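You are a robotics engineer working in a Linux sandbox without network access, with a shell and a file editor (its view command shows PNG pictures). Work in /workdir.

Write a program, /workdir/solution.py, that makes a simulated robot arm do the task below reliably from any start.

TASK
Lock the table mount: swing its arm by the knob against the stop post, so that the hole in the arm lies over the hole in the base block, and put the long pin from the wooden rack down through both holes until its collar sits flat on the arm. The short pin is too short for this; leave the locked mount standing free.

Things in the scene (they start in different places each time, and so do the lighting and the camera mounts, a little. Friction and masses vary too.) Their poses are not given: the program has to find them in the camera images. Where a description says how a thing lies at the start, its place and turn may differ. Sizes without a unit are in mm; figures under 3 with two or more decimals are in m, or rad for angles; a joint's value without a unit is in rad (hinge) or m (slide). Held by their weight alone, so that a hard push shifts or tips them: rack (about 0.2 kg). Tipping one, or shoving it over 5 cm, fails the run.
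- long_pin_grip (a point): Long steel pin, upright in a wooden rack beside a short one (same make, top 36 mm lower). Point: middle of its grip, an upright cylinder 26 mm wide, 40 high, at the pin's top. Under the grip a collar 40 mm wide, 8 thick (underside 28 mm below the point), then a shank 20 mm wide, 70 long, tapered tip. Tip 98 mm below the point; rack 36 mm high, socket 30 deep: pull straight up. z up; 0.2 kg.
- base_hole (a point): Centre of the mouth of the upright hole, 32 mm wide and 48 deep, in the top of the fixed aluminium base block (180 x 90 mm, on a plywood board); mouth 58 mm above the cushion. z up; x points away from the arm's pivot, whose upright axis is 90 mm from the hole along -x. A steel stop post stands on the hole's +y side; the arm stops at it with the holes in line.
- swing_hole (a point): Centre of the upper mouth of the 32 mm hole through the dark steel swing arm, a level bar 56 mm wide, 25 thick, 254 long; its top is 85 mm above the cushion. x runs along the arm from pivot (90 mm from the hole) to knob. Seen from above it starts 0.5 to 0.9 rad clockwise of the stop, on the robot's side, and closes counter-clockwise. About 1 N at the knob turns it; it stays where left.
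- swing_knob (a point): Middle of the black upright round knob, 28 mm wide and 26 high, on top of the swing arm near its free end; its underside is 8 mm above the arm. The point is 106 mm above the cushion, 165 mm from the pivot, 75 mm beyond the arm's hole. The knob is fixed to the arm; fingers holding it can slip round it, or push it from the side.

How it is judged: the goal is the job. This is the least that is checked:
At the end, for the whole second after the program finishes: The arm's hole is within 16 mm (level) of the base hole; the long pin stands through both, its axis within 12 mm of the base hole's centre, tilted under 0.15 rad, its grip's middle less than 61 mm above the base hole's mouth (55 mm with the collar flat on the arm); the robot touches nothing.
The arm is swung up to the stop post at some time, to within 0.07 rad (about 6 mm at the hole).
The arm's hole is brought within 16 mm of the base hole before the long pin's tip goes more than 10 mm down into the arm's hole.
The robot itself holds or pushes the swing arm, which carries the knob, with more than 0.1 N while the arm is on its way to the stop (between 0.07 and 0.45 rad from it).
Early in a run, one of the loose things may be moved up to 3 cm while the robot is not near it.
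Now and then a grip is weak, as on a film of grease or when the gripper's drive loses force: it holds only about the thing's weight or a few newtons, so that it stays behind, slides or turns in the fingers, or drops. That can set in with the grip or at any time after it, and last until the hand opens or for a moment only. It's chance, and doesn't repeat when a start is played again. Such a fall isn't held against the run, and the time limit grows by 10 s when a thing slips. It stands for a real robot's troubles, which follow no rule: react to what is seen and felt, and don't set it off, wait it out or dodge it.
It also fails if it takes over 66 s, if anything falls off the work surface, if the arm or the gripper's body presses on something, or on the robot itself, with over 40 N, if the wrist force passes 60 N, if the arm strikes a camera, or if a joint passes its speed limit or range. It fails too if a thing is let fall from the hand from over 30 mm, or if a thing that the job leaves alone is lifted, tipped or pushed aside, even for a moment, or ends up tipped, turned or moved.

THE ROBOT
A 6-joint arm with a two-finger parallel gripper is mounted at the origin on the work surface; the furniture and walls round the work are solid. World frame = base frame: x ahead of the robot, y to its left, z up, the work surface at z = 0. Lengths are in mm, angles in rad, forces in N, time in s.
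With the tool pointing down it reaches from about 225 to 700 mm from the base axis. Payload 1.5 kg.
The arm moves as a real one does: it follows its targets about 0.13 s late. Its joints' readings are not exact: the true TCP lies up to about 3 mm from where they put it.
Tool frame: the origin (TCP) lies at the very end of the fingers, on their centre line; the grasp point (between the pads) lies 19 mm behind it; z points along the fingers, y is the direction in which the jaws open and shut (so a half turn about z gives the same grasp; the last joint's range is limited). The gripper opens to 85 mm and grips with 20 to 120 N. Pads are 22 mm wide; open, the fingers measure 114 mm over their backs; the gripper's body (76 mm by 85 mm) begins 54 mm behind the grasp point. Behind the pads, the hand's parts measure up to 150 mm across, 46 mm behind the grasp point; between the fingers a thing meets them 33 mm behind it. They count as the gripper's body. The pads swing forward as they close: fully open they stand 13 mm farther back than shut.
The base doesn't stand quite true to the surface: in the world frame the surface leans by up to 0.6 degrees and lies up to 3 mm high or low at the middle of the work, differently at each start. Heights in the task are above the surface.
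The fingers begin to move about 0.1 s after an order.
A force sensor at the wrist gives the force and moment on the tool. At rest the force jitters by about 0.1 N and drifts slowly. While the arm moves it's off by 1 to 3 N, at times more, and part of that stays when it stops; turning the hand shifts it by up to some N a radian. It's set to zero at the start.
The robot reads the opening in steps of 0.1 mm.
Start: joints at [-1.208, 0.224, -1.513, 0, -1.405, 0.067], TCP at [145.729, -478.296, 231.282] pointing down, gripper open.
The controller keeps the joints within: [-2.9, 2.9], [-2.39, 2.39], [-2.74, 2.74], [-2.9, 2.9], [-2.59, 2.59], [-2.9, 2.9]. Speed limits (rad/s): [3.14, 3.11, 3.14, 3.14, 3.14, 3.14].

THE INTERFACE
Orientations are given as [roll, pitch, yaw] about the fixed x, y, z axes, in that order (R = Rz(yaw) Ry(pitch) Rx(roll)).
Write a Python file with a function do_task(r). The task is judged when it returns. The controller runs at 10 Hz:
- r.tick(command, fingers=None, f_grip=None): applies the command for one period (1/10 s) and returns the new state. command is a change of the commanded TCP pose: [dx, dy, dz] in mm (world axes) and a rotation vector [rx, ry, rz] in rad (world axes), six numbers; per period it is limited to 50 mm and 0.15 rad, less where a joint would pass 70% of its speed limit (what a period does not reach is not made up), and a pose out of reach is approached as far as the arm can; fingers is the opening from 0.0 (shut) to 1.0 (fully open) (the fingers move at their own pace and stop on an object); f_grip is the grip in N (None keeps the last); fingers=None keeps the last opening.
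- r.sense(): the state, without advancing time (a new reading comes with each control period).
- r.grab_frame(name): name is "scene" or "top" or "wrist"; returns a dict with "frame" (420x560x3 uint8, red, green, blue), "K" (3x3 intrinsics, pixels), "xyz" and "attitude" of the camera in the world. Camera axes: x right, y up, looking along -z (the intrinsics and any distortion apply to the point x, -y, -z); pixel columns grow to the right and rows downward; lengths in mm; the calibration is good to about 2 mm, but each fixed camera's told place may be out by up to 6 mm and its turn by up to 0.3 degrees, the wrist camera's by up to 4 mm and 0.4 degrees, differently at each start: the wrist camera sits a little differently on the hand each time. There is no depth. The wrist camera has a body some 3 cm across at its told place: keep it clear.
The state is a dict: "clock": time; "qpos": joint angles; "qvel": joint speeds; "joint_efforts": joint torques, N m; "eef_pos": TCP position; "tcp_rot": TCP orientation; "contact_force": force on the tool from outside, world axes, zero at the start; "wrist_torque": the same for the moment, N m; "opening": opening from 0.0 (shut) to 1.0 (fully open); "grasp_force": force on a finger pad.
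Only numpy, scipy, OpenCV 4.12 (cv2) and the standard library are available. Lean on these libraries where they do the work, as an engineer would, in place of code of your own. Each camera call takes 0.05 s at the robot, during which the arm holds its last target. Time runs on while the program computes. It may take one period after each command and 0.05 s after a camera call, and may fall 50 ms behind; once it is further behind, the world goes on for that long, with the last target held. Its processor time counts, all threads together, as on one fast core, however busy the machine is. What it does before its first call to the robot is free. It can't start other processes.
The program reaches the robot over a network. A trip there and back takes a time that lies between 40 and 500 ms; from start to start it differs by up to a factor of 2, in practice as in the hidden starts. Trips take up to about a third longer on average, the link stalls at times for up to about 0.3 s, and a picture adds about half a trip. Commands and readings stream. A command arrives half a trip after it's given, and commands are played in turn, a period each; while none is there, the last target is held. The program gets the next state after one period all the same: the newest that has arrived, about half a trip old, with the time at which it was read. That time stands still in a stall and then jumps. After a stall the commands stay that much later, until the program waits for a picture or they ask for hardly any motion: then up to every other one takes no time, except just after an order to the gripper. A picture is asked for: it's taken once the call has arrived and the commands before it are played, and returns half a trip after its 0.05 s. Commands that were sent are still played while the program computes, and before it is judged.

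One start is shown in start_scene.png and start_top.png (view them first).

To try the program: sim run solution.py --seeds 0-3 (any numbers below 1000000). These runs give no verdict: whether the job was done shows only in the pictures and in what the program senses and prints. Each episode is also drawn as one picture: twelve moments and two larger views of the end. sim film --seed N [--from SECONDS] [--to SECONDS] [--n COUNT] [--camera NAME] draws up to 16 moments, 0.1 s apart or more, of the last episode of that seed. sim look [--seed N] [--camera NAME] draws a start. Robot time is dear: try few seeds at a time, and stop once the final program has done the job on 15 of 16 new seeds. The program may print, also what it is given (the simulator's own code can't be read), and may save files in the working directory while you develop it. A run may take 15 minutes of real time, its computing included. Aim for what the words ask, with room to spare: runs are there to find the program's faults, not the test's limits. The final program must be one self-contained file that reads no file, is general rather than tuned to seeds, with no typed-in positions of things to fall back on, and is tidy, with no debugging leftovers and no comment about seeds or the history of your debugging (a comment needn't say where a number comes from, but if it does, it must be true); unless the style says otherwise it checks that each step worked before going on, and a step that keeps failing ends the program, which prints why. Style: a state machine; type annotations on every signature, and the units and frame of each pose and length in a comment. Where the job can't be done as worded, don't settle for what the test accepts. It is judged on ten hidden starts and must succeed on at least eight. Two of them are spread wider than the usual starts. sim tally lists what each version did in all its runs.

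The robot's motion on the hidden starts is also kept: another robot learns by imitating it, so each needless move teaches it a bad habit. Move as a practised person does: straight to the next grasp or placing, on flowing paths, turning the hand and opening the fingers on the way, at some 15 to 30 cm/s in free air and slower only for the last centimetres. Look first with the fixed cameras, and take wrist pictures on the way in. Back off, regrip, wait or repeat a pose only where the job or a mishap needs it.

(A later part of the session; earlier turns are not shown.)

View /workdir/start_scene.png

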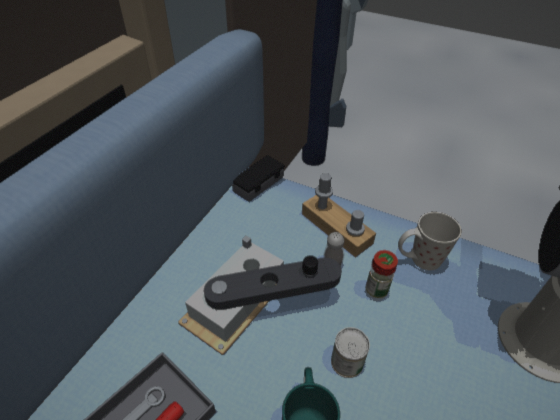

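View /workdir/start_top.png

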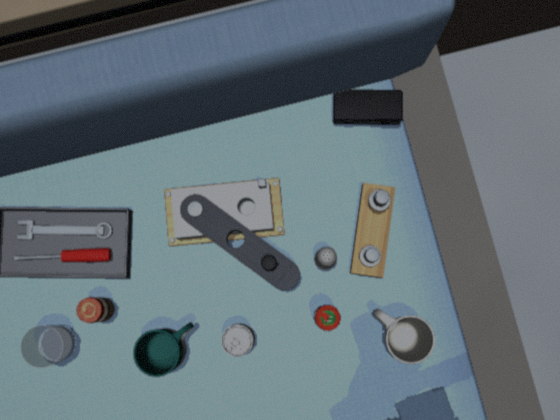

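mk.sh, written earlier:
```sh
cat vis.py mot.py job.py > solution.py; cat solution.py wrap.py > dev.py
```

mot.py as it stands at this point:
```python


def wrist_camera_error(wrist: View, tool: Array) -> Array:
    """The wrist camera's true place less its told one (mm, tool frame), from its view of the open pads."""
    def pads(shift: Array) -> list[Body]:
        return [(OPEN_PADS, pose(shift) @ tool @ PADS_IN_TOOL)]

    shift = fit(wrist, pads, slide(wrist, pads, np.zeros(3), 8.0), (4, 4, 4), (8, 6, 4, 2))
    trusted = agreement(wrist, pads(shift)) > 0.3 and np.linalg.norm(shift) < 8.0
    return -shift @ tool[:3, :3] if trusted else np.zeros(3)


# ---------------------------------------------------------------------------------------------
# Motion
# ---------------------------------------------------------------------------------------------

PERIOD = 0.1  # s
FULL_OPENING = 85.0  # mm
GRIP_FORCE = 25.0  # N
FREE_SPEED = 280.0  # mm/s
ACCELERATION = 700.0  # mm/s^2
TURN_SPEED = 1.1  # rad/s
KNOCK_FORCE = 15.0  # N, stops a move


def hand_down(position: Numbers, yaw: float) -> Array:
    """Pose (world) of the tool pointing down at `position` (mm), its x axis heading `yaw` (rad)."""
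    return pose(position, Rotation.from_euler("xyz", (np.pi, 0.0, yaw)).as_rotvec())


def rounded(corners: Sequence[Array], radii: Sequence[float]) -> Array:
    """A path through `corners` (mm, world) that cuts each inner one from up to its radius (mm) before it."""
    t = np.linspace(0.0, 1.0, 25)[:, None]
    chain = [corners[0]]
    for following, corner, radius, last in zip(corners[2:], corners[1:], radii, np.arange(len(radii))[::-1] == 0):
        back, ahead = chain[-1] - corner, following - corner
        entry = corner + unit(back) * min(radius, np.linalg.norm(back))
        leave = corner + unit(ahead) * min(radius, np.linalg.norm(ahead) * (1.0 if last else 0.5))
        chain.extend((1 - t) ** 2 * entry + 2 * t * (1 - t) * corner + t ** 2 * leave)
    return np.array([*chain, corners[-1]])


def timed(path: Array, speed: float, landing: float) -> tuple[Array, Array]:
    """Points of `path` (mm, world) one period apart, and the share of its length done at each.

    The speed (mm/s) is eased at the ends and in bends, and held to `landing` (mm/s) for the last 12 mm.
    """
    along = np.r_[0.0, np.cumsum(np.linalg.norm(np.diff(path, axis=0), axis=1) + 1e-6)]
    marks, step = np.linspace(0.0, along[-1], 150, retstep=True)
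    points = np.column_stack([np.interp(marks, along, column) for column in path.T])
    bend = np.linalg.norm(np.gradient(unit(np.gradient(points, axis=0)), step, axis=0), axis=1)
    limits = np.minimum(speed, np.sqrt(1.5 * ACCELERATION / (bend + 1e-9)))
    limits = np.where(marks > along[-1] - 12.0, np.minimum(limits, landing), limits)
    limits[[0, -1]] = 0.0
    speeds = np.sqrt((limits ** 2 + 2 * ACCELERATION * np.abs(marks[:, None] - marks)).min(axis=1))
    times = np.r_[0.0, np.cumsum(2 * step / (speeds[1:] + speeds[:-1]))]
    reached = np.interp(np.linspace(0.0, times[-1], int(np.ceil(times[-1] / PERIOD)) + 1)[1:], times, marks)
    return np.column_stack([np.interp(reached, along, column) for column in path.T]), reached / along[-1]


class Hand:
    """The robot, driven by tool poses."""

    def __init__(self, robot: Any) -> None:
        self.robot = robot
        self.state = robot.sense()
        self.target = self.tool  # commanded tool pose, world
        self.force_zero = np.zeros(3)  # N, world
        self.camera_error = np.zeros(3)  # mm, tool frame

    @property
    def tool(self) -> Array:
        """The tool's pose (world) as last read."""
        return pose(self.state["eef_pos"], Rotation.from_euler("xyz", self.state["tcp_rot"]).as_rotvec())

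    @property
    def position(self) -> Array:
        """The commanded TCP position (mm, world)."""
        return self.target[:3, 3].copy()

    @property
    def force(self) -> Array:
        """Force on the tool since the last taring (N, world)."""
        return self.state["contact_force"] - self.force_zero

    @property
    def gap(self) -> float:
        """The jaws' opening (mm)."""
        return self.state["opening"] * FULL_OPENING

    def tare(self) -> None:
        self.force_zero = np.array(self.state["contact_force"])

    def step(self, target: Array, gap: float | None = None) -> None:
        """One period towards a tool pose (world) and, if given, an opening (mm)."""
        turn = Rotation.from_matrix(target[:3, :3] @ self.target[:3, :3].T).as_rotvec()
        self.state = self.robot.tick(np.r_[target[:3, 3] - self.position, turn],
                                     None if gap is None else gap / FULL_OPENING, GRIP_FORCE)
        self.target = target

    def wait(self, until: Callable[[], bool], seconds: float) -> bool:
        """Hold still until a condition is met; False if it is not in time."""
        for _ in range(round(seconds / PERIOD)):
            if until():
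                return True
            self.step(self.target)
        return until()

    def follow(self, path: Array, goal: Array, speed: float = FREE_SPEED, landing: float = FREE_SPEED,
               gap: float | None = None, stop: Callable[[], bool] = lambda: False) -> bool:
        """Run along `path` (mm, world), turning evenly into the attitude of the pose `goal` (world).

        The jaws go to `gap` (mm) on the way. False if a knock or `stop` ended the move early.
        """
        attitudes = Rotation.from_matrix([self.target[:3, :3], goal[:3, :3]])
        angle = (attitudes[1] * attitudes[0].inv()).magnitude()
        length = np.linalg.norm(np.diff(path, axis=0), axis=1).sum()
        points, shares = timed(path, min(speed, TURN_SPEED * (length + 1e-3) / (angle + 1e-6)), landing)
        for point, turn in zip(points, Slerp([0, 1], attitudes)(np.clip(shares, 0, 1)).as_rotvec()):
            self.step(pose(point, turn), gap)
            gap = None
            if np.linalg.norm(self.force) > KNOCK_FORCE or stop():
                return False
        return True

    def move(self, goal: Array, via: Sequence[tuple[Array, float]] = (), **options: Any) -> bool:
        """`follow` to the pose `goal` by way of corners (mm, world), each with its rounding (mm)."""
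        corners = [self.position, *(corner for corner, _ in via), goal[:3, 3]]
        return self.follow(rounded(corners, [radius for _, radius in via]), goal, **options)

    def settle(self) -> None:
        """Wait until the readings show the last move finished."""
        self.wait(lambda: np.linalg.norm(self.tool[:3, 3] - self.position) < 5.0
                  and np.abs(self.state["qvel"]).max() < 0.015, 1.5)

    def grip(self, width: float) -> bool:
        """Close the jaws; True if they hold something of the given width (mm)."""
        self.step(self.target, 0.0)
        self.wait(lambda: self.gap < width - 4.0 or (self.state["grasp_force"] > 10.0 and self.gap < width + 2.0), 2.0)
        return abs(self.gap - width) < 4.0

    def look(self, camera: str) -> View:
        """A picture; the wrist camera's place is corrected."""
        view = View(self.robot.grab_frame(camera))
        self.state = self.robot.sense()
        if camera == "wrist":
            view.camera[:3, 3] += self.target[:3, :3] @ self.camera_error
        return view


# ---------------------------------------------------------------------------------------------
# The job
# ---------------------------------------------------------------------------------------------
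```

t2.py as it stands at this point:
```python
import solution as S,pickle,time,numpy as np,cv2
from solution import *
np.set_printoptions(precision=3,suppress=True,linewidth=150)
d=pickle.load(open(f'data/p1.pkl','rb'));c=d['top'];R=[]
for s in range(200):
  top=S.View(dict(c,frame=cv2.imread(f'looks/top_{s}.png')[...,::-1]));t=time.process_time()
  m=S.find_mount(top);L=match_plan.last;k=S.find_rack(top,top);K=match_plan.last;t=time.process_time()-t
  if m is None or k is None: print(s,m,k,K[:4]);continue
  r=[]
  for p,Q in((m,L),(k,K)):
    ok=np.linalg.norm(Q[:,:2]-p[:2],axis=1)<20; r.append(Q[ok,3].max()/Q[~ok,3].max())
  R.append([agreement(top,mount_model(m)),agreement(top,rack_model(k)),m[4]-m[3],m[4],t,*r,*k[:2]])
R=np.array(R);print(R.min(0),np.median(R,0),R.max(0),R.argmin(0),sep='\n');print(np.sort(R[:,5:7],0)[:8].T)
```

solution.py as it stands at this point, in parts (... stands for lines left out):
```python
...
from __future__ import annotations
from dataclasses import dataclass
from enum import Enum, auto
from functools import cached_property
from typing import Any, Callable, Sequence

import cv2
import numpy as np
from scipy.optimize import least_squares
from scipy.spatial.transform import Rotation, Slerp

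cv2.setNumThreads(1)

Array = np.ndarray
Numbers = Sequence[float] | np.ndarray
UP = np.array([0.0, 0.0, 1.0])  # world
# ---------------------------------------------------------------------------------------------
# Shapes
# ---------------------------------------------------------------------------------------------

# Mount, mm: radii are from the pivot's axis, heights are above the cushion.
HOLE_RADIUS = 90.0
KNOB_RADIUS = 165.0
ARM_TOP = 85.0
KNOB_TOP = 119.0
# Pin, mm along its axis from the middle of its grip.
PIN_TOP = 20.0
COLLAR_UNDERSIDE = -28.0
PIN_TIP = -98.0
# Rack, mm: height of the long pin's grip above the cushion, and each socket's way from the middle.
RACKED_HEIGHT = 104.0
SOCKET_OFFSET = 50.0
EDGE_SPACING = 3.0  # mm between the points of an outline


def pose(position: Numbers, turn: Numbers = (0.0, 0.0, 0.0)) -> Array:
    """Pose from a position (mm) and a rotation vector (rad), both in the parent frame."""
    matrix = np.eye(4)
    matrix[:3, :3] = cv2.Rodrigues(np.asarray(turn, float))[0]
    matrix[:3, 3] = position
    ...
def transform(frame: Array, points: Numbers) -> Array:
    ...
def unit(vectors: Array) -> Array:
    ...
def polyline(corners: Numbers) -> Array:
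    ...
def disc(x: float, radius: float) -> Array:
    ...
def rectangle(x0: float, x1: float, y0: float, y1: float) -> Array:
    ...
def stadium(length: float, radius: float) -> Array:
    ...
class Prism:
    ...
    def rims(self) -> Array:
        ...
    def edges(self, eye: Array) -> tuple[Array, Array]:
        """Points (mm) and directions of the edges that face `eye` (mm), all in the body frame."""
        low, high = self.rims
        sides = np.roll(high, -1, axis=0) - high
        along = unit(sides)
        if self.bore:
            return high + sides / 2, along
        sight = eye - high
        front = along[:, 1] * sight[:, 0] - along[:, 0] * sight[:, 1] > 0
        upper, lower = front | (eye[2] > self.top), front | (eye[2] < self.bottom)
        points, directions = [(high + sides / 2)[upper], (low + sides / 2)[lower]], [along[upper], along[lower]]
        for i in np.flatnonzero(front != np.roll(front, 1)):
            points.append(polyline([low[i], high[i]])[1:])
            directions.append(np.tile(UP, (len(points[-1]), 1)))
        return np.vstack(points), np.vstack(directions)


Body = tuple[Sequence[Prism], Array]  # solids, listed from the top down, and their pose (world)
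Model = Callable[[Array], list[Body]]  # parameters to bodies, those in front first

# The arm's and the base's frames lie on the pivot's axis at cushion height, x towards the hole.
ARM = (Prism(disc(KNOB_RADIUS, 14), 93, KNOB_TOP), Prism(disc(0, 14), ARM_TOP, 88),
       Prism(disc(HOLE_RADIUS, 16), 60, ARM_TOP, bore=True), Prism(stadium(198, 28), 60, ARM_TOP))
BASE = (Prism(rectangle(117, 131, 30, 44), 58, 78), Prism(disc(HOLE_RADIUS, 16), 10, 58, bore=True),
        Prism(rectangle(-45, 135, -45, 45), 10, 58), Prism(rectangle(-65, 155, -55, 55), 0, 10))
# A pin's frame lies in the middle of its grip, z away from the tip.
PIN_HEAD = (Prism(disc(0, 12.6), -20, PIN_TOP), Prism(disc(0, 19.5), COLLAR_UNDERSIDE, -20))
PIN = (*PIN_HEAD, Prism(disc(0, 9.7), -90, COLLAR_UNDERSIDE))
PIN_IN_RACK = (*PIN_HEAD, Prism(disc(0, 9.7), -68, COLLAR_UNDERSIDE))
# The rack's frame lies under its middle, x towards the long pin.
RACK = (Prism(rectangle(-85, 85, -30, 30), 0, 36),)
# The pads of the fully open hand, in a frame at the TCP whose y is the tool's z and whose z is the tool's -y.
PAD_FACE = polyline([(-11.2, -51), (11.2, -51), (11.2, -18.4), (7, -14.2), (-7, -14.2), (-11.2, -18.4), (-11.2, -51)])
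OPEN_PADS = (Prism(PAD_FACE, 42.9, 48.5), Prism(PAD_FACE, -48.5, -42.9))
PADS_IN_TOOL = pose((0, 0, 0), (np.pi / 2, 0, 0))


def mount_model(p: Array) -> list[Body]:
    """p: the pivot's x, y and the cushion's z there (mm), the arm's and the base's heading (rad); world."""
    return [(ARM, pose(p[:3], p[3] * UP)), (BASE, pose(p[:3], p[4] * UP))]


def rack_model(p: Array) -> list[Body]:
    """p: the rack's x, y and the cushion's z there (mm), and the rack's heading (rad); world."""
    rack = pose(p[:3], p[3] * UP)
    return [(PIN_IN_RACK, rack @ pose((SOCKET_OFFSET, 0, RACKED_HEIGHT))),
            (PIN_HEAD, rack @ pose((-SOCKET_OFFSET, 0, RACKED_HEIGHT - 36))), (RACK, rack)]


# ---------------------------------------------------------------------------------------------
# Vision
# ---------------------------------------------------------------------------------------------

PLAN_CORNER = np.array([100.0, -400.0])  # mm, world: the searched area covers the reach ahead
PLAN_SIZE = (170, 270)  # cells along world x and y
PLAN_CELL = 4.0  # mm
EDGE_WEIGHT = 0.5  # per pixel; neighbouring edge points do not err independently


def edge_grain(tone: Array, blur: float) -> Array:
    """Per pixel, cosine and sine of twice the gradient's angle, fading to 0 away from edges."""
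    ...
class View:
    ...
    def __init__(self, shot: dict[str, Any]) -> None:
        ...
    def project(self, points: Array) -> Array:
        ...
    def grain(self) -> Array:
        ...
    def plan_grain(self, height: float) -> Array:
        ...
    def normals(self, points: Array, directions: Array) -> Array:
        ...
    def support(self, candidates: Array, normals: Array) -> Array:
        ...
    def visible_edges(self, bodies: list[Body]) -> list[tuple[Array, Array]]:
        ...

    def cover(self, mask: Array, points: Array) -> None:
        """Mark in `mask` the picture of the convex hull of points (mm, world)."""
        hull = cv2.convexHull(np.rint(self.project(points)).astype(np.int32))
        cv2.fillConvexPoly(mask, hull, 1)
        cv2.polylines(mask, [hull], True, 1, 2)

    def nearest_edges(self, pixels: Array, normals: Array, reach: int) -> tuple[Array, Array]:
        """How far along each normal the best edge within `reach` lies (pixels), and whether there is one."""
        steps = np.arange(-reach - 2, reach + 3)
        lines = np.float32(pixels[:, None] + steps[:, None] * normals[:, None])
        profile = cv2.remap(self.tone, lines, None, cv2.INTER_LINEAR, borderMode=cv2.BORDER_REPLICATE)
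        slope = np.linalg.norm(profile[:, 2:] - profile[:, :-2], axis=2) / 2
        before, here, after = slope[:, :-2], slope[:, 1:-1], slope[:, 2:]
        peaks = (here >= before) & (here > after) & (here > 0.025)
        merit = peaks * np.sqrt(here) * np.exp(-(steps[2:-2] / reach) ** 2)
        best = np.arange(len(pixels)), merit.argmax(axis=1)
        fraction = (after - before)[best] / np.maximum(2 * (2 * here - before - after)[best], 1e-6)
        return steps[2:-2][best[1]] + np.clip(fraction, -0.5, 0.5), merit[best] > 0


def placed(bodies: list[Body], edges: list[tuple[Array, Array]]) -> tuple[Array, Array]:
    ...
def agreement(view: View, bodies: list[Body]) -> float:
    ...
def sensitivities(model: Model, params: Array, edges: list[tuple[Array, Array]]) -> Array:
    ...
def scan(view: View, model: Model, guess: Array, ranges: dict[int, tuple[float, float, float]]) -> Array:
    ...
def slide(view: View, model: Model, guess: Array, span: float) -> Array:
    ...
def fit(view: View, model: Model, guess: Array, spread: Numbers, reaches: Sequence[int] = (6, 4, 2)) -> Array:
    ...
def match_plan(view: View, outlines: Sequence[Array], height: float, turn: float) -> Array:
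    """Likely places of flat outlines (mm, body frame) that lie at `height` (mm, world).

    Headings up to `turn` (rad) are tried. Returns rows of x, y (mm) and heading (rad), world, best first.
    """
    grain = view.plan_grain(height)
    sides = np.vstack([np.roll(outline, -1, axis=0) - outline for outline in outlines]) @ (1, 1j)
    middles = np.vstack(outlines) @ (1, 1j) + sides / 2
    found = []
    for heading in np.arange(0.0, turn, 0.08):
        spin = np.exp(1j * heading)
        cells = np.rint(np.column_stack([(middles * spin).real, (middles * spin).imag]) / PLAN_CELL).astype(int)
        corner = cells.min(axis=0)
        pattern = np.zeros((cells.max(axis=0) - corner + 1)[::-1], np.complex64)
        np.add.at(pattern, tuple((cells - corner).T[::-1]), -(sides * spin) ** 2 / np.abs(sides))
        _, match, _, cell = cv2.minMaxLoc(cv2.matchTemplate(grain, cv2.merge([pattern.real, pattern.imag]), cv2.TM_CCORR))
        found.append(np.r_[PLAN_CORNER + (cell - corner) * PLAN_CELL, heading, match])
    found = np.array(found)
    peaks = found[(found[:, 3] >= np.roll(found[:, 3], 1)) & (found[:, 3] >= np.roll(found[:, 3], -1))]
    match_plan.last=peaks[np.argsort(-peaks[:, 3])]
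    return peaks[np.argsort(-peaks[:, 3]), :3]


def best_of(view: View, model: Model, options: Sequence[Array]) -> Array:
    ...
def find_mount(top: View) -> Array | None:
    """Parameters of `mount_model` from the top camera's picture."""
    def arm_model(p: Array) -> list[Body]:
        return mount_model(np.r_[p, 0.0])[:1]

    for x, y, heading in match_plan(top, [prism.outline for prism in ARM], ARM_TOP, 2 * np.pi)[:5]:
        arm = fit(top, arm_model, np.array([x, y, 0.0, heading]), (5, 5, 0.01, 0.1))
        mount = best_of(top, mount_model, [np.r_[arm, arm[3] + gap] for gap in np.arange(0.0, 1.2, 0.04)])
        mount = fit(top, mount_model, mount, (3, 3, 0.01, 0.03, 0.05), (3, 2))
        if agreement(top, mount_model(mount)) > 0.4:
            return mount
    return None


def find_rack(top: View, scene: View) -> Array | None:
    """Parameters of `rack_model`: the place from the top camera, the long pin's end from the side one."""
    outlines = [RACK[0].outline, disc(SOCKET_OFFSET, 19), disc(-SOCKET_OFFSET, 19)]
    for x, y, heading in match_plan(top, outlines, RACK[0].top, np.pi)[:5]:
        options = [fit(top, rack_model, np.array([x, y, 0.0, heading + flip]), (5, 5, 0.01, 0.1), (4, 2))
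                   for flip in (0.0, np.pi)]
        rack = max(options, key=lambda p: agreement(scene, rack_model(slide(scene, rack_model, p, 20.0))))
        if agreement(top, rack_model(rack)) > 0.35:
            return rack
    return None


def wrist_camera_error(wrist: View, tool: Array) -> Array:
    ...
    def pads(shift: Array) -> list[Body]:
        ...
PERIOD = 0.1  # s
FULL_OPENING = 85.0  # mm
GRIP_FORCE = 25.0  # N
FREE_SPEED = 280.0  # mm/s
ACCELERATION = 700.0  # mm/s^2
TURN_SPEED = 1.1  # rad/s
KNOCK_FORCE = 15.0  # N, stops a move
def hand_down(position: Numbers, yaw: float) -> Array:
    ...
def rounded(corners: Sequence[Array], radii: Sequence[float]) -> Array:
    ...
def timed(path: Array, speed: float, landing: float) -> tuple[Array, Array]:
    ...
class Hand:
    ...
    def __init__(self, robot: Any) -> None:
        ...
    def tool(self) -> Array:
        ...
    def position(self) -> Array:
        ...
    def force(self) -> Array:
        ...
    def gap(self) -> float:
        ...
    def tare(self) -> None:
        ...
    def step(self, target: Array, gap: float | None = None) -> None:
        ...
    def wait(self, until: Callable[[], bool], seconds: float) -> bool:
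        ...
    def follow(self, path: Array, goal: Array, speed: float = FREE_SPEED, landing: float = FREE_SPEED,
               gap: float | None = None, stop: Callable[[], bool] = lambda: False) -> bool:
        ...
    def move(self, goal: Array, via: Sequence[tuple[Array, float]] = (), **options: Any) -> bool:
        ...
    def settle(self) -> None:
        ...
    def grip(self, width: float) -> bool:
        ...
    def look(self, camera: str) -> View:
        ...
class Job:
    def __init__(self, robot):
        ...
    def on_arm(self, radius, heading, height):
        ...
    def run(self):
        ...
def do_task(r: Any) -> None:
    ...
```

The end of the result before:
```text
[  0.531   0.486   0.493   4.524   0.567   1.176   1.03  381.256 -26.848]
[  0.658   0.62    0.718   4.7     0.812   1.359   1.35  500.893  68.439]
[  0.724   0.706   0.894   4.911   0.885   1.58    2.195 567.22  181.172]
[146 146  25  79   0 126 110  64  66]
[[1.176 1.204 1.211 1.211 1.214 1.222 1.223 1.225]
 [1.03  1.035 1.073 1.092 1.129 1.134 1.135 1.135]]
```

```bash
cd /workdir; python3 - <<'E'
s=open('vis.py').read()
a=s.index("    grain = view.plan_grain(height)");b=s.index("    found = np.array(found)")
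s=s[:a]+'''    spectrum = fft.fft2(view.plan_grain(height) @ np.complex64([1, 1j]))
    sides = np.vstack([np.roll(outline, -1, axis=0) - outline for outline in outlines]) @ (1, 1j)
    middles = np.vstack(outlines) @ (1, 1j) + sides / 2
    found = []
    for heading in np.arange(0.0, turn, 0.08):
        spin = np.exp(1j * heading)
        cells = np.round(middles * spin / PLAN_CELL)
        pattern = np.zeros(spectrum.shape, np.complex64)
        np.add.at(pattern, (cells.imag.astype(int), cells.real.astype(int)), -(sides * spin) ** 2 / np.abs(sides))
        _, match, _, cell = cv2.minMaxLoc(fft.ifft2(spectrum * fft.fft2(pattern).conj()).real)
        found.append(np.r_[PLAN_CORNER + np.array(cell) * PLAN_CELL, heading, match])
'''+s[b:]
s=s.replace("    match_plan.last=peaks[np.argsort(-peaks[:, 3])]\n","").replace("(170, 270)","(180, 270)").replace("from scipy.optimize","from scipy import fft\nfrom scipy.optimize")
a=s.index("    for x, y, heading in match_plan(top, outlines")
s=s[:a]+'''    rack = best_of(top, rack_model, [fit(top, rack_model, np.array([x, y, 0.0, heading]), (5, 5, 0.01, 0.1), (4, 2))
                                     for x, y, heading in match_plan(top, outlines, RACK[0].top, np.pi)[:4]])
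    ends = [fit(top, rack_model, rack + (0, 0, 0, flip), (3, 3, 0.01, 0.05), (3, 2)) for flip in (0.0, np.pi)]
    rack = max(ends, key=lambda p: agreement(scene, rack_model(slide(scene, rack_model, p, 20.0))))
    return rack if agreement(top, rack_model(rack)) > 0.3 else None
'''
s=s.replace('''def rack_model(''','''def arm_model(p: Array) -> list[Body]:
    """The arm alone; p: the first four parameters of `mount_model`."""
    return [(ARM, pose(p[:3], p[3] * UP))]


def rack_model(''')
s=s.replace('''    def arm_model(p: Array) -> list[Body]:
        return mount_model(np.r_[p, 0.0])[:1]

''','')
s=s.replace('''    def nearest_edges(''','''    def hide(self, bodies: list[Body]) -> None:
        """Leave out of later fits whatever these bodies cover."""
        for prisms, frame in bodies:
            for prism in prisms:
                self.cover(self.hidden, transform(frame, prism.rims.reshape(-1, 3)))

    def nearest_edges(''')
s=s.replace('''PADS_IN_TOOL =''','''# Corners of two hulls round one finger and its link, from the middle of its pad's end, along the tool's axes.
FINGER_HULLS = (np.array([(x, y, z) for x in (-11, 11) for y, z in ((0, 0), (8, 0), (14, -8), (0, -50), (14, -50))]),
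                np.array([(x, y, z) for x in (-20, 20) for y, z in ((0, -46), (22, -46), (0, -70), (45, -70))]))
PADS_IN_TOOL =''')
open('vis.py','w').write(s)

s=open('mot.py').read()
s=s.replace("GRIP_FORCE = 25.0  # N","LIGHT_GRIP = 20.0  # N: a jammed pin slides in the fingers instead of loading the wrist\nFIRM_GRIP = 70.0  # N")
s=s.replace('''        self.force_zero = np.zeros(3)  # N, world
''','''        self.grip_force = LIGHT_GRIP  # N
        self.force_zero = np.zeros(3)  # N, world
''').replace("GRIP_FORCE)","self.grip_force)")
s=s.replace('''        self.camera_error = np.zeros(3)  # mm, tool frame
''','''        self.camera_in_tool = np.eye(4)  # the wrist camera's told pose, tool frame
        self.camera_error = np.zeros(3)  # mm, tool frame
''')
s=s.replace('''            if np.linalg.norm(self.force) > KNOCK_FORCE or stop():
                return False
''','''            if np.linalg.norm(self.force) > KNOCK_FORCE:
                self.step(self.tool)
                self.settle()
                return False
            if stop():
                return False
''')
a=s.index("    def settle(");b=s.index("# ------",a)
s=s[:a]+'''    def creep(self, targets: Sequence[Array], until: Callable[[], bool]) -> bool:
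        """Step through tool poses (world), one a period, until a condition is met; False if it never is."""
        for target in targets:
            if until():
                return True
            self.step(target)
        return self.wait(until, 0.4)

    def settle(self) -> None:
        """Let the arm come to rest, and go on from where it is if it has fallen short of its target."""
        self.wait(lambda: False, 0.4)
        self.wait(lambda: np.abs(self.state["qvel"]).max() < 0.02, 1.5)
        if np.linalg.norm(self.tool[:3, 3] - self.position) > 4.0:
            self.target = self.tool

    def set_gap(self, gap: float, near: float) -> bool:
        """Send the jaws to `gap` (mm); True once they are within `near` (mm) of it."""
        self.step(self.target, gap)
        return self.wait(lambda: abs(self.gap - gap) < near, 1.5)

    def grip(self, width: float, force: float) -> bool:
        """Close the jaws with `force` (N); True if they squeeze something of this width (mm)."""
        def squeezing() -> bool:
            return self.state["grasp_force"] > 0.6 * LIGHT_GRIP and abs(self.gap - width) < 2.5

        self.grip_force = force
        self.step(self.target, 0.0)
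        self.wait(lambda: squeezing() or self.gap < width - 2.5, 1.2)
        return squeezing()

    def picture(self, camera: str) -> View:
        view = View(self.robot.grab_frame(camera))
        self.state = self.robot.sense()
        return view

    def calibrate(self) -> None:
        """With the arm at rest and the jaws fully open, learn how the wrist camera sits on the hand."""
        view = self.picture("wrist")
        self.camera_in_tool = np.linalg.inv(self.tool) @ view.camera
        self.camera_error = wrist_camera_error(view, self.tool)

    def look(self) -> tuple[View, Array]:
        """A corrected wrist picture with the fingers masked, and the tool's pose (world) in it. Tares the force."""
        view = self.picture("wrist")
        tool = view.camera @ np.linalg.inv(self.camera_in_tool)
        view.camera[:3, 3] += tool[:3, :3] @ self.camera_error
        for hull in FINGER_HULLS:
            for side in (1, -1):
                view.cover(view.hidden, transform(tool, (hull + (0, self.gap / 2, 0)) * (1, side, 1)))
        self.force_zero = np.array(self.state["contact_force"])
        return view, tool


'''+s[b:]
s=s.replace('''    def tare(self) -> None:
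        self.force_zero = np.array(self.state["contact_force"])

''','').replace("since the last taring","since the last `look`")
open('mot.py','w').write(s)
E
cat > job.py <<'E'
OPEN_GAP = 52.0  # mm, to pass over the knob or a pin's grip
CAGE_GAP = 30.5  # mm: the knob is pushed between the pads, unclamped, so the pivot cannot fight the robot
PIN_WIDTH = 25.5  # mm, the opening on the squeezed grip
KNOB_HEIGHT = 97.0  # mm above the cushion, TCP round the knob
KNOB_VIEW_HEIGHT = 195.0  # mm above the cushion, TCP for the picture of the mount
PIN_VIEW_HEIGHT = 174.0  # mm above the cushion, TCP for the picture of the rack
CARRY_HEIGHT = 230.0  # mm above the cushion, TCP: the carried pin's tip clears the knob
TIP_VIEW_HEIGHT = 120.0  # mm above the cushion, the pin's tip for the picture of the holes
LANDING_SPEED = 90.0  # mm/s
CREEP_STEP = 0.7  # mm a period, while feeling for a contact
CONTACT_FORCE = 4.0  # N
ALIGNED = 0.05  # rad between arm and base
ATTEMPTS = 4  # of any one step
# The pin in the tool frame when gripped from above: its collar is 7 mm beyond the fingers' ends.
PIN_IN_TOOL = pose((0, 0, -13), (np.pi, 0, 0))


class Step(Enum):
    SURVEY = auto()
    CLEAR_SWEEP = auto()
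    REACH_KNOB = auto()
    SWING = auto()
    TAKE_PIN = auto()
    CARRY = auto()
    INSERT = auto()
    CHECK = auto()
    RESURVEY = auto()
    DONE = auto()


class Setback(Exception):
    """A step did not work; `resume` is the step to go on with."""

    def __init__(self, reason: str, resume: Step) -> None:
        super().__init__(reason)
        self.resume = resume


def require(condition: bool, reason: str, resume: Step) -> None:
    if not condition:
        raise Setback(reason, resume)


def at_height(point: Array, z: float) -> Array:
    """The point (mm, world) moved up or down to `z` (mm, world)."""
    return np.array([point[0], point[1], z])


def leaning(axis: Array) -> Array:
    """The least turn, as a pose, that takes straight up into the direction `axis` (world)."""
    return pose((0, 0, 0), Rotation.align_vectors([axis], [UP])[0].as_rotvec())


class Job:
    """The state machine: each step is a method that checks its own work and returns the next step."""

    def __init__(self, robot: Any) -> None:
        self.hand = Hand(robot)
        self.mount = np.zeros(5)  # parameters of `mount_model`
        self.rack = np.zeros(4)  # parameters of `rack_model`
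        self.held = PIN_IN_TOOL  # the gripped pin's pose, tool frame

    def run(self) -> None:
        handlers = {Step.SURVEY: self.survey, Step.CLEAR_SWEEP: self.clear_sweep, Step.REACH_KNOB: self.reach_knob,
                    Step.SWING: self.swing, Step.TAKE_PIN: self.take_pin, Step.CARRY: self.carry,
                    Step.INSERT: self.insert, Step.CHECK: self.check, Step.RESURVEY: self.resurvey}
        tries = dict.fromkeys(handlers, 0)
        step, reason = Step.SURVEY, ""
        while step is not Step.DONE:
            tries[step] += 1
            if tries[step] > ATTEMPTS:
                print(f"Giving up at {step.name} after {ATTEMPTS} tries: {reason}.")
                return
            try:
                step = handlers[step]()
            except Setback as setback:
                print(f"{step.name} at {self.hand.state['clock']:.1f} s: {setback}.")
                step, reason = setback.resume, str(setback)
        print("The mount is locked.")

    # Geometry and shared moves

    def on_arm(self, radius: float, heading: float, height: float) -> Array:
        """The point (mm, world) at `radius` (mm) from the pivot on `heading` (rad), `height` (mm) above the cushion."""
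        return self.mount[:3] + (radius * np.cos(heading), radius * np.sin(heading), height)

    def along_arm(self, position: Array, heading: float) -> Array:
        """Tool pose (world) at `position` (mm), jaws across `heading` (rad) and the camera on the pivot's side."""
        return hand_down(position, heading + np.pi)

    def way_out(self, index: int) -> Array:
        """How far (mm, world) a racked pin, 0 the long and 1 the short, must move to leave the arm's sweep."""
        pin = rack_model(self.rack)[index][1][:3, 3]
        away = pin - np.array([self.on_arm(ARM_LENGTH, heading, pin[2] - self.mount[2])
                               for heading in np.linspace(self.mount[3], self.mount[4], 60)])
        nearest = away[np.linalg.norm(away, axis=1).argmin()]
        return unit(nearest) * max(0.0, SWEEP_CLEARANCE[index] - np.linalg.norm(nearest))

    def blocking_pin(self) -> int | None:
        """The racked pin, 0 the long and 1 the short, that the arm would run into."""
        return next((index for index in (0, 1) if np.linalg.norm(self.way_out(index)) > BRUSH[index]), None)

    def travel(self, goal: Array, gap: float = OPEN_GAP) -> None:
        """Take the empty hand to a pose (world) above the work: up first, and in a bow round the robot's base."""
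        start, end = self.hand.position, goal[:3, 3]
        via = []
        if start[2] < end[2] - 20.0:
            via.append((at_height(start, end[2]), 45.0))
        if unit(start[:2]) @ unit(end[:2]) < 0.7:
            reach = (np.linalg.norm(start[:2]) + np.linalg.norm(end[:2])) / 2
            via.append((at_height(reach * unit(start[:2] + end[:2]), max(start[2], end[2]) + 25.0), np.inf))
        require(self.hand.move(goal, via, gap=gap), "the hand knocked against something", Step.RESURVEY)

    def come_down(self, goal: Array, lead_in: float, resume: Step) -> None:
        """Lower the open hand to a pose (world), the last `lead_in` (mm) along its fingers."""
        if not self.hand.move(goal, [(transform(goal, (0, 0, -lead_in)), 20.0)], landing=LANDING_SPEED):
            raise Setback("the fingers came down on something", resume)

    def let_go(self) -> None:
        """Open the jaws, and return as soon as they are off the knob or the pin."""
        self.hand.set_gap(OPEN_GAP, OPEN_GAP - CAGE_GAP - 3.0)

    def view_racked_pin(self, index: int) -> Array:
        """Go above a racked pin, 0 the long and 1 the short, and measure the rack; returns the pin's pose (world)."""
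        above = at_height(rack_model(self.rack)[index][1][:3, 3], self.mount[2] + PIN_VIEW_HEIGHT)
        self.travel(self.along_arm(above, self.mount[4]))
        view, _ = self.hand.look()
        view.hide([(ARM[-1:], arm_model(self.mount)[0][1])])
        rack = np.r_[self.rack[:2], self.mount[2], self.rack[3]]
        rack = scan(view, rack_model, rack, {0: (-45, 45, 3), 1: (-45, 45, 3), 3: (-0.2, 0.2, 0.1)})
        rack = fit(view, rack_model, rack, (4, 4, 2, 0.06), (8, 5, 3, 2))
        print('rack', rack, rack - self.rack, agreement(view, rack_model(rack)))
        require(agreement(view, rack_model(rack)) > 0.2, "the rack is not where it was", Step.RESURVEY)
        self.rack = rack
        prisms, upright = rack_model(rack)[index]
        tip = upright @ pose((0, 0, (PIN_TIP, PIN_TIP + SHORTER_BY)[index]))

        def pin_model(p: Array) -> list[Body]:
            """p: the tip's shift along x and y (mm) and the lean about x and y (rad), rack frame."""
            return [(prisms, tip @ pose((p[0], p[1], 0), (p[2], p[3], 0)) @ np.linalg.inv(tip) @ upright)]

        lean = scan(view, pin_model, np.zeros(4), {2: (-0.2, 0.2, 0.02), 3: (-0.2, 0.2, 0.02)})
        lean = fit(view, pin_model, lean, (1, 1, 0.03, 0.03), (4, 2))
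        print('pin', lean, agreement(view, pin_model(lean)))
        require(agreement(view, pin_model(lean)) > 0.22, "the pin is not in the rack", Step.RESURVEY)
        return pin_model(lean)[0][1]

    def grip_upright_pin(self, pin: Array, force: float, resume: Step) -> None:
        """Grip a pin of the given pose (world) from above with `force` (N), leaning the hand if it leans."""
        lean = leaning(pin[:3, 2]) if pin[2, 2] < np.cos(0.05) else np.eye(4)
        goal = pose(pin[:3, 3]) @ lean @ self.along_arm(np.zeros(3), self.mount[4]) @ pose(-PIN_IN_TOOL[:3, 3])
        self.come_down(goal, 48.0, resume)
        if not self.hand.grip(PIN_WIDTH, force):
            self.let_go()
            raise Setback("the fingers have no proper hold of the pin", resume)

    def pin_lost(self) -> bool:
        return self.hand.gap < PIN_WIDTH - 5.0

    # Steps

    def survey(self) -> Step:
        """Find the mount and the rack with the fixed cameras."""
        top, scene = self.hand.picture("top"), self.hand.picture("scene")
        mount, rack = find_mount(top), find_rack(top, scene)
        require(mount is not None, "the mount is not to be seen", Step.SURVEY)
        require(rack is not None, "the rack is not to be seen", Step.SURVEY)
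        self.mount, self.rack = mount, rack
        self.hand.calibrate()
        print('top', mount, rack, self.hand.camera_error, self.way_out(0), self.way_out(1))
        return Step.REACH_KNOB if self.blocking_pin() is None else Step.CLEAR_SWEEP

    def clear_sweep(self) -> Step:
        """Draw the rack, by the pin that stands in the arm's way, just far enough for the arm to pass."""
        index = self.blocking_pin()
        shift, before = self.way_out(index), self.rack
        pin = self.view_racked_pin(index)
        if np.linalg.norm(self.rack[:2] - before[:2]) > 15.0:
            shift = self.way_out(index)
        if np.linalg.norm(shift) > 0.0:
            self.grip_upright_pin(pin, FIRM_GRIP, Step.CLEAR_SWEEP)
            drawn = self.hand.move(pose(shift + unit(shift) * SOCKET_PLAY) @ self.hand.target, speed=60.0)
            self.let_go()
            require(drawn, "the rack does not slide", Step.RESURVEY)
            other = rack_model(self.rack)[1 - index][1][:3, 3]
            moved = pin[:3, 3] + shift
            axis = (moved - other) * (1, -1)[index]
            self.rack = np.r_[(moved + other)[:2] / 2, self.rack[2], np.arctan2(axis[1], axis[0])]
        return Step.REACH_KNOB

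    def reach_knob(self) -> Step:
        """Measure the mount on the way in, and put the fingers round the knob."""
        self.travel(self.along_arm(self.on_arm(KNOB_RADIUS, self.mount[3], KNOB_VIEW_HEIGHT), self.mount[3]))
        view, _ = self.hand.look()
        mount = fit(view, mount_model, slide(view, mount_model, self.mount, 22.0), (4, 4, 3, 0.02, 0.02))
        print('mount', mount, agreement(view, mount_model(mount)))
        require(agreement(view, mount_model(mount)) > 0.3, "the arm is not where it was", Step.RESURVEY)
        self.rack[:3] += mount[:3] - self.mount[:3]
        self.mount = mount
        view.hide(arm_model(mount))
        rack = fit(view, rack_model, slide(view, rack_model, self.rack, 36.0), (3, 3, 1, 0.06))
        print('rack?', rack - self.rack, agreement(view, rack_model(rack)), len(placed(rack_model(rack),view.visible_edges(rack_model(rack)))[0]))
        if agreement(view, rack_model(rack)) > 0.45:
            self.rack = rack
            require(self.blocking_pin() is None, "a pin stands in the arm's way", Step.CLEAR_SWEEP)
        self.come_down(self.along_arm(self.on_arm(KNOB_RADIUS, mount[3], KNOB_HEIGHT), mount[3]), 50.0, Step.REACH_KNOB)
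        require(self.hand.set_gap(CAGE_GAP, 7.0), "the fingers do not close round the knob", Step.RESURVEY)
        return Step.SWING

    def swing(self) -> Step:
        """Push the knob round the pivot until the stop post is felt."""
        hand, stop = self.hand, self.mount[4]
        end = stop + (CAGE_GAP - 28.0) / 2 / KNOB_RADIUS
        arc = np.array([self.on_arm(KNOB_RADIUS, a, KNOB_HEIGHT) for a in np.linspace(self.mount[3], end, 40)])
        onward = unit(arc[-1] - arc[-2])
        swung = hand.follow(arc, self.along_arm(arc[-1], stop), speed=150.0, landing=50.0)
        further = [pose(onward * CREEP_STEP * n) @ hand.target for n in range(1, 13)]
        stopped = swung and hand.creep(further, lambda: -hand.force @ onward > CONTACT_FORCE)
        print('stop', (hand.position - arc[-1]) @ onward, hand.force)
        self.let_go()
        require(stopped, "the arm did not come up against the stop post", Step.RESURVEY)
        self.mount[3] = stop
        return Step.TAKE_PIN

    def take_pin(self) -> Step:
        """Grip the long pin in the rack."""
        self.grip_upright_pin(self.view_racked_pin(0), LIGHT_GRIP, Step.TAKE_PIN)
        self.held = PIN_IN_TOOL
        return Step.CARRY

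    def carry(self) -> Step:
        """Pull the pin out of its socket, and bring it over the knob to above the holes."""
        hand = self.hand
        tip = self.on_arm(HOLE_RADIUS, self.mount[4], TIP_VIEW_HEIGHT)
        goal = self.along_arm(tip + (PIN_IN_TOOL[2, 3] - PIN_TIP) * UP, self.mount[4])
        top = self.mount[2] + CARRY_HEIGHT
        start = hand.position
        carried = hand.move(goal, [(at_height(start, top), 70.0), (at_height(goal[:3, 3], top), 40.0)], stop=self.pin_lost)
        if self.pin_lost():
            near_rack = np.linalg.norm(hand.tool[:2, 3] - start[:2]) < 20.0
            raise Setback("the pin slipped out of the fingers", Step.TAKE_PIN if near_rack else Step.RESURVEY)
        require(carried, "the pin knocked against something", Step.CARRY)
        return Step.INSERT

    def insert(self) -> Step:
        """Measure the pin in the hand and the holes, lower the pin until its collar bears, and let go."""
        hand = self.hand
        view, tool = hand.look()
        require(not self.pin_lost(), "the pin slipped out of the fingers", Step.CHECK)

        def held_model(p: Array) -> list[Body]:
            """p: the pin's shift (mm) and its lean about x and y (rad), along its own axes as gripped."""
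            return [(PIN, tool @ self.held @ pose(p[:3], (p[3], p[4], 0)))]

        slip = scan(view, held_model, np.zeros(5), {0: (-6, 6, 1.5), 2: (-32, 4, 2), 4: (-0.12, 0.12, 0.06)})
        slip = fit(view, held_model, slip, (2, 1, 2, 0.02, 0.04))
        print('held', slip, agreement(view, held_model(slip)))
        if agreement(view, held_model(slip)) < 0.25:
            slip = np.zeros(5)
        view.hide(held_model(slip))
        pin = held_model(slip)[0][1]
        mount = fit(view, mount_model, self.mount, (3, 3, 2, 0.03, 0.02), (10, 6, 3, 2))
        print('mount', mount - self.mount, agreement(view, mount_model(mount)))
        require(agreement(view, mount_model(mount)) > 0.25, "the holes are not to be seen", Step.INSERT)
        require(abs(mount[4] - mount[3]) < 2 * ALIGNED, "the arm has left the stop post", Step.INSERT)
        self.mount = mount

        # The hand moves as the pin must: upright, in at the arm's hole, and on to the base's.
        upright = np.linalg.inv(leaning(pin[:3, 2])) @ pose(-pin[:3, 3]) @ tool
        if pin[2, 2] > np.cos(0.03):
            upright = pose(-transform(pin, (0, 0, PIN_TIP)) + PIN_TIP * UP) @ tool
        entry = pose(self.on_arm(HOLE_RADIUS, mount[3], ARM_TOP - PIN_TIP + 4.0)) @ upright
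        seat = pose(self.on_arm(HOLE_RADIUS, mount[4], ARM_TOP - COLLAR_UNDERSIDE + 0.5)) @ upright
        lowered = hand.move(seat, [(entry[:3, 3], 8.0)], speed=130.0, landing=50.0, stop=self.pin_lost)
        if lowered:
            deeper = [pose(-CREEP_STEP * n * UP) @ hand.target for n in range(1, 9)]
            hand.creep(deeper, lambda: hand.force[2] > CONTACT_FORCE or self.pin_lost())
        print('seat', hand.tool[:3, 3] - seat[:3, 3], hand.force)
        jammed = hand.position[2] > seat[2, 3] + 30.0 and not self.pin_lost()
        require(not jammed, "the pin's tip did not go in", Step.CARRY)
        self.let_go()
        return Step.CHECK

    def check(self) -> Step:
        """Rise clear, and see that the pin stands in the holes with its collar on the arm."""
        above = self.along_arm(self.on_arm(HOLE_RADIUS, self.mount[4], PIN_VIEW_HEIGHT), self.mount[4])
        self.travel(above)
        view, _ = self.hand.look()
        seated = self.on_arm(HOLE_RADIUS, self.mount[4], ARM_TOP - COLLAR_UNDERSIDE)

        def pin_model(p: Array) -> list[Body]:
            """p: the middle of the upright pin's grip (mm, world)."""
            return [(PIN_HEAD, pose(p))]

        found = fit(view, pin_model, slide(view, pin_model, seated, 8.0), (3, 3, 3), (4, 2))
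        print('check', found - seated, agreement(view, pin_model(found)), agreement(view, [(ARM[2:3], arm_model(self.mount)[0][1])]))
        require(agreement(view, pin_model(found)) > 0.25 and found[2] < seated[2] + 5.0,
                "the pin is not seated in the holes", Step.RESURVEY)
        return Step.DONE

    def resurvey(self) -> Step:
        self.hand.wait(lambda: False, 1)
        self.hand.picture("top"); self.hand.picture("scene")
        return Step.DONE


def do_task(r: Any) -> None:
    """Lock the table mount."""
    Job(r).run()
E
python3 - <<'E'
s=open('/workdir/vis.py').read()
s=s.replace("ARM_TOP = 85.0","ARM_LENGTH = 198.0  # to the centre of the round free end\nARM_TOP = 85.0").replace("stadium(198, 28)","stadium(ARM_LENGTH, 28)")
s=s.replace("SOCKET_OFFSET = 50.0\n","SOCKET_OFFSET = 50.0\nSHORTER_BY = 36.0  # the short pin\n").replace("RACKED_HEIGHT - 36","RACKED_HEIGHT - SHORTER_BY")
open('/workdir/vis.py','w').write(s)
s=open('/workdir/job.py').read()
s=s.replace("ATTEMPTS =","""# For the long and the short pin, mm: the least distance from the centre of the arm's free end, and how
# much of it the pin can give by leaning in its socket.
SWEEP_CLEARANCE = (50.0, 43.0)
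BRUSH = (5.0, 10.0)
SOCKET_PLAY = 3.0  # mm
ATTEMPTS =""",1)
open('/workdir/job.py','w').write(s)
E
sh mk.sh; sed -i 's/L=match_plan.last;//; s/K=match_plan.last;//; /for p,Q in/,+1d; s/,K\[:4\]//; s/;print(np.sort.*//' t2.py; python3 t2.py; sim run dev.py --seeds 30; sim run dev.py --seeds 4-7
```

```text
[  0.531   0.486   0.493   4.524   0.328 381.266 -26.67 ]
[  0.658   0.62    0.718   4.7     0.537 500.922  68.485]
[  0.724   0.706   0.894   4.911   0.589 567.213 181.179]
[146 146  25  79   0  64  66]
seed 30: ran (18.83 s, 0.45 s of it while the program computed)
  peaks (forces smoothed over 0.04 s; joint_speed as a share of its limit): {'wrist_N': 13.01, 'joint_speed': 0.43}
  printed:
    top [472.58  345.431  -0.      3.932   4.746] [429.524  93.147  -0.      0.513] [ 1.575 -0.677 -1.63 ] [ -0.479 -20.225   0.   ] [-0. -0.  0.]
    rack [434.913  96.72   -0.734   0.515] [ 5.389  3.573 -0.734  0.003] 0.7320819912510182
    pin [-0.217 -0.138 -0.001  0.003] 0.6990604004467719
    mount [476.198 349.378  -4.495   3.933   4.757] 0.741454489779831
    rack? [-5.526 -5.472  0.282  0.09 ] 0.7305112604801227 274
    stop 3.4999999999979927 [-7.815  3.715 -0.755]
    rack [431.467  82.997  -4.472   0.415] [-1.323 -2.097  0.476  0.001] 0.6489665550563711
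    pin [ 0.278 -0.085  0.031 -0.015] 0.7009321585073134
    held [ 3.085 -0.325  3.41  -0.003 -0.019] 0.4227685569678527
    mount [ 1.798  0.449  2.311 -0.01  -0.004] 0.7548063324399571
    seat [ 0.184 -0.137  1.494] [-3.18   0.543 14.068]
    check [ 0.263 -2.346 -0.233] 0.8034413112940052 0.2076431836082971
    The mount is locked.
    /workdir/data/r36042.pkl
seed 30 drawn, picture: /workdir/pics/film_7_30.png
1 run
seed 4: ran (16.1 s, 0.39 s of it while the program computed)
  peaks (forces smoothed over 0.04 s; joint_speed as a share of its limit): {'wrist_N': 10.35, 'joint_speed': 0.35}
  printed:
    top [513.972 318.833  -0.      3.819   4.555] [511.095  64.733  -0.      3.008] [-1.751 -0.351 -0.993] [-0. -0.  0.] [ 0. -0.  0.]
    mount [517.691 317.986  -0.187   3.826   4.562] 0.718659613520935
    rack? [ 0.926 -2.152  0.015  0.009] 0.7659776221785753 222
    stop 4.899999999996893 [-6.271  0.343  1.809]
    rack [517.266  61.441   0.802   3.021] [ 1.525 -0.292  0.974  0.005] 0.7513316556495814
    pin [ 0.092 -0.011  0.    -0.002] 0.7005957582503424
    held [-1.027 -0.697 -3.519  0.006 -0.008] 0.4871720041949917
    mount [ 1.006 -1.466  1.545  0.01   0.007] 0.7225777430181604
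    seat [ 0.466 -0.45  -3.725] [-0.915 -0.574  5.868]
    check [ 1.259  0.395 -0.694] 0.7036829441219643 0.11028353834777808
    The mount is locked.
    /workdir/data/r24198.pkl
seed 5: ran (15.08 s, 0.42 s of it while the program computed)
  peaks (forces smoothed over 0.04 s; joint_speed as a share of its limit): {'wrist_N': 21.92, 'joint_speed': 0.32}
  printed:
    top [464.374 357.592  -0.      4.117   4.632] [486.144 113.2     0.      3.113] [-3.364 -1.103 -0.973] [-0.393 -3.367  0.   ] [ 0. -0.  0.]
    mount [465.244 356.974  -2.237   4.115   4.634] 0.7538398354752266
    rack? [ 0.347 -5.215 -0.25   0.055] 0.7716580979800809 301
    stop 3.499999999996855 [-6.022  0.01  -0.96 ]
    rack [488.327 107.968  -1.976   3.175] [0.967 0.602 0.511 0.006] 0.7634550160505937
    pin [-0.196 -0.054 -0.005  0.004] 0.7188719352347256
    held [ 1.799 -0.315  2.38   0.003  0.   ] 0.6041636352894963
    mount [ 0.634 -0.216  1.226  0.003  0.003] 0.7377336903003562
    seat [ 0.325 -0.373  3.556] [-4.66  -1.597 17.916]
    check [ 2.359 -2.127 -1.235] 0.7363414859992728 0.26999641371235794
    The mount is locked.
    /workdir/data/r59406.pkl
seed 6: ran (15.8 s, 0.39 s of it while the program computed)
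  peaks (forces smoothed over 0.04 s; joint_speed as a share of its limit): {'wrist_N': 13.37, 'joint_speed': 0.35}
  printed:
    top [512.676 326.178   0.      3.777   4.67 ] [506.655  39.116   0.      3.134] [-0.717 -1.643  0.954] [-0. -0.  0.] [ 0. -0.  0.]
    mount [510.149 327.29    2.676   3.778   4.677] 0.7506952061169881
    rack? [-0.183  0.154 -0.042  0.005] 0.7930530580970748 124
    stop 4.19999999999781 [-6.225  0.571  1.422]
    rack [505.51   40.125   3.559   3.134] [ 1.565 -0.258  0.926 -0.005] 0.7707240492171401
    pin [ 0.029  0.078  0.003 -0.002] 0.7121064507573857
    held [ 1.561 -0.286  0.056 -0.004  0.002] 0.5072269088763668
    mount [ 2.032 -0.572  2.058 -0.001 -0.006] 0.7306534052803586
    seat [ 0.399 -0.455  1.785] [-0.349  0.337 10.99 ]
    check [ 0.628 -0.863 -0.426] 0.6999007534240441 0.2024259353216789
    The mount is locked.
    /workdir/data/r42774.pkl
seed 7: ran (15.64 s, 0.42 s of it while the program computed)
  peaks (forces smoothed over 0.04 s; joint_speed as a share of its limit): {'wrist_N': 9.89, 'joint_speed': 0.33}
  printed:
    top [518.742 362.716   0.      3.998   4.618] [513.2    72.693  -0.      3.371] [-0.547  0.355  0.576] [-0. -0.  0.] [ 0. -0.  0.]
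    mount [514.667 361.219   0.21    4.      4.634] 0.7147360122559044
    rack? [ 1.467 -0.473  0.13   0.003] 0.7883720037628384 177
    stop 2.799999999997932 [-5.526  3.879 -3.104]
    rack [510.731  71.064   1.244   3.376] [0.14  0.341 0.904 0.002] 0.720028534183755
    pin [0.021 0.139 0.008 0.003] 0.5719601005261091
    held [-0.058 -0.25  -1.441  0.003 -0.001] 0.4434048109895662
    mount [ 1.63  -0.916  1.927 -0.011 -0.007] 0.7086220752403907
    seat [ 0.182 -0.333  0.526] [-1.893  0.592  7.563]
    check [ 0.41  -0.784  0.442] 0.5493953098207073 0.08569706586752916
    The mount is locked.
    /workdir/data/r81422.pkl
seed 4 drawn, picture: /workdir/pics/film_11_4.png
seed 5 drawn, picture: /workdir/pics/film_11_5.png
seed 6 drawn, picture: /workdir/pics/film_11_6.png
seed 7 drawn, picture: /workdir/pics/film_11_7.png
4 run
```

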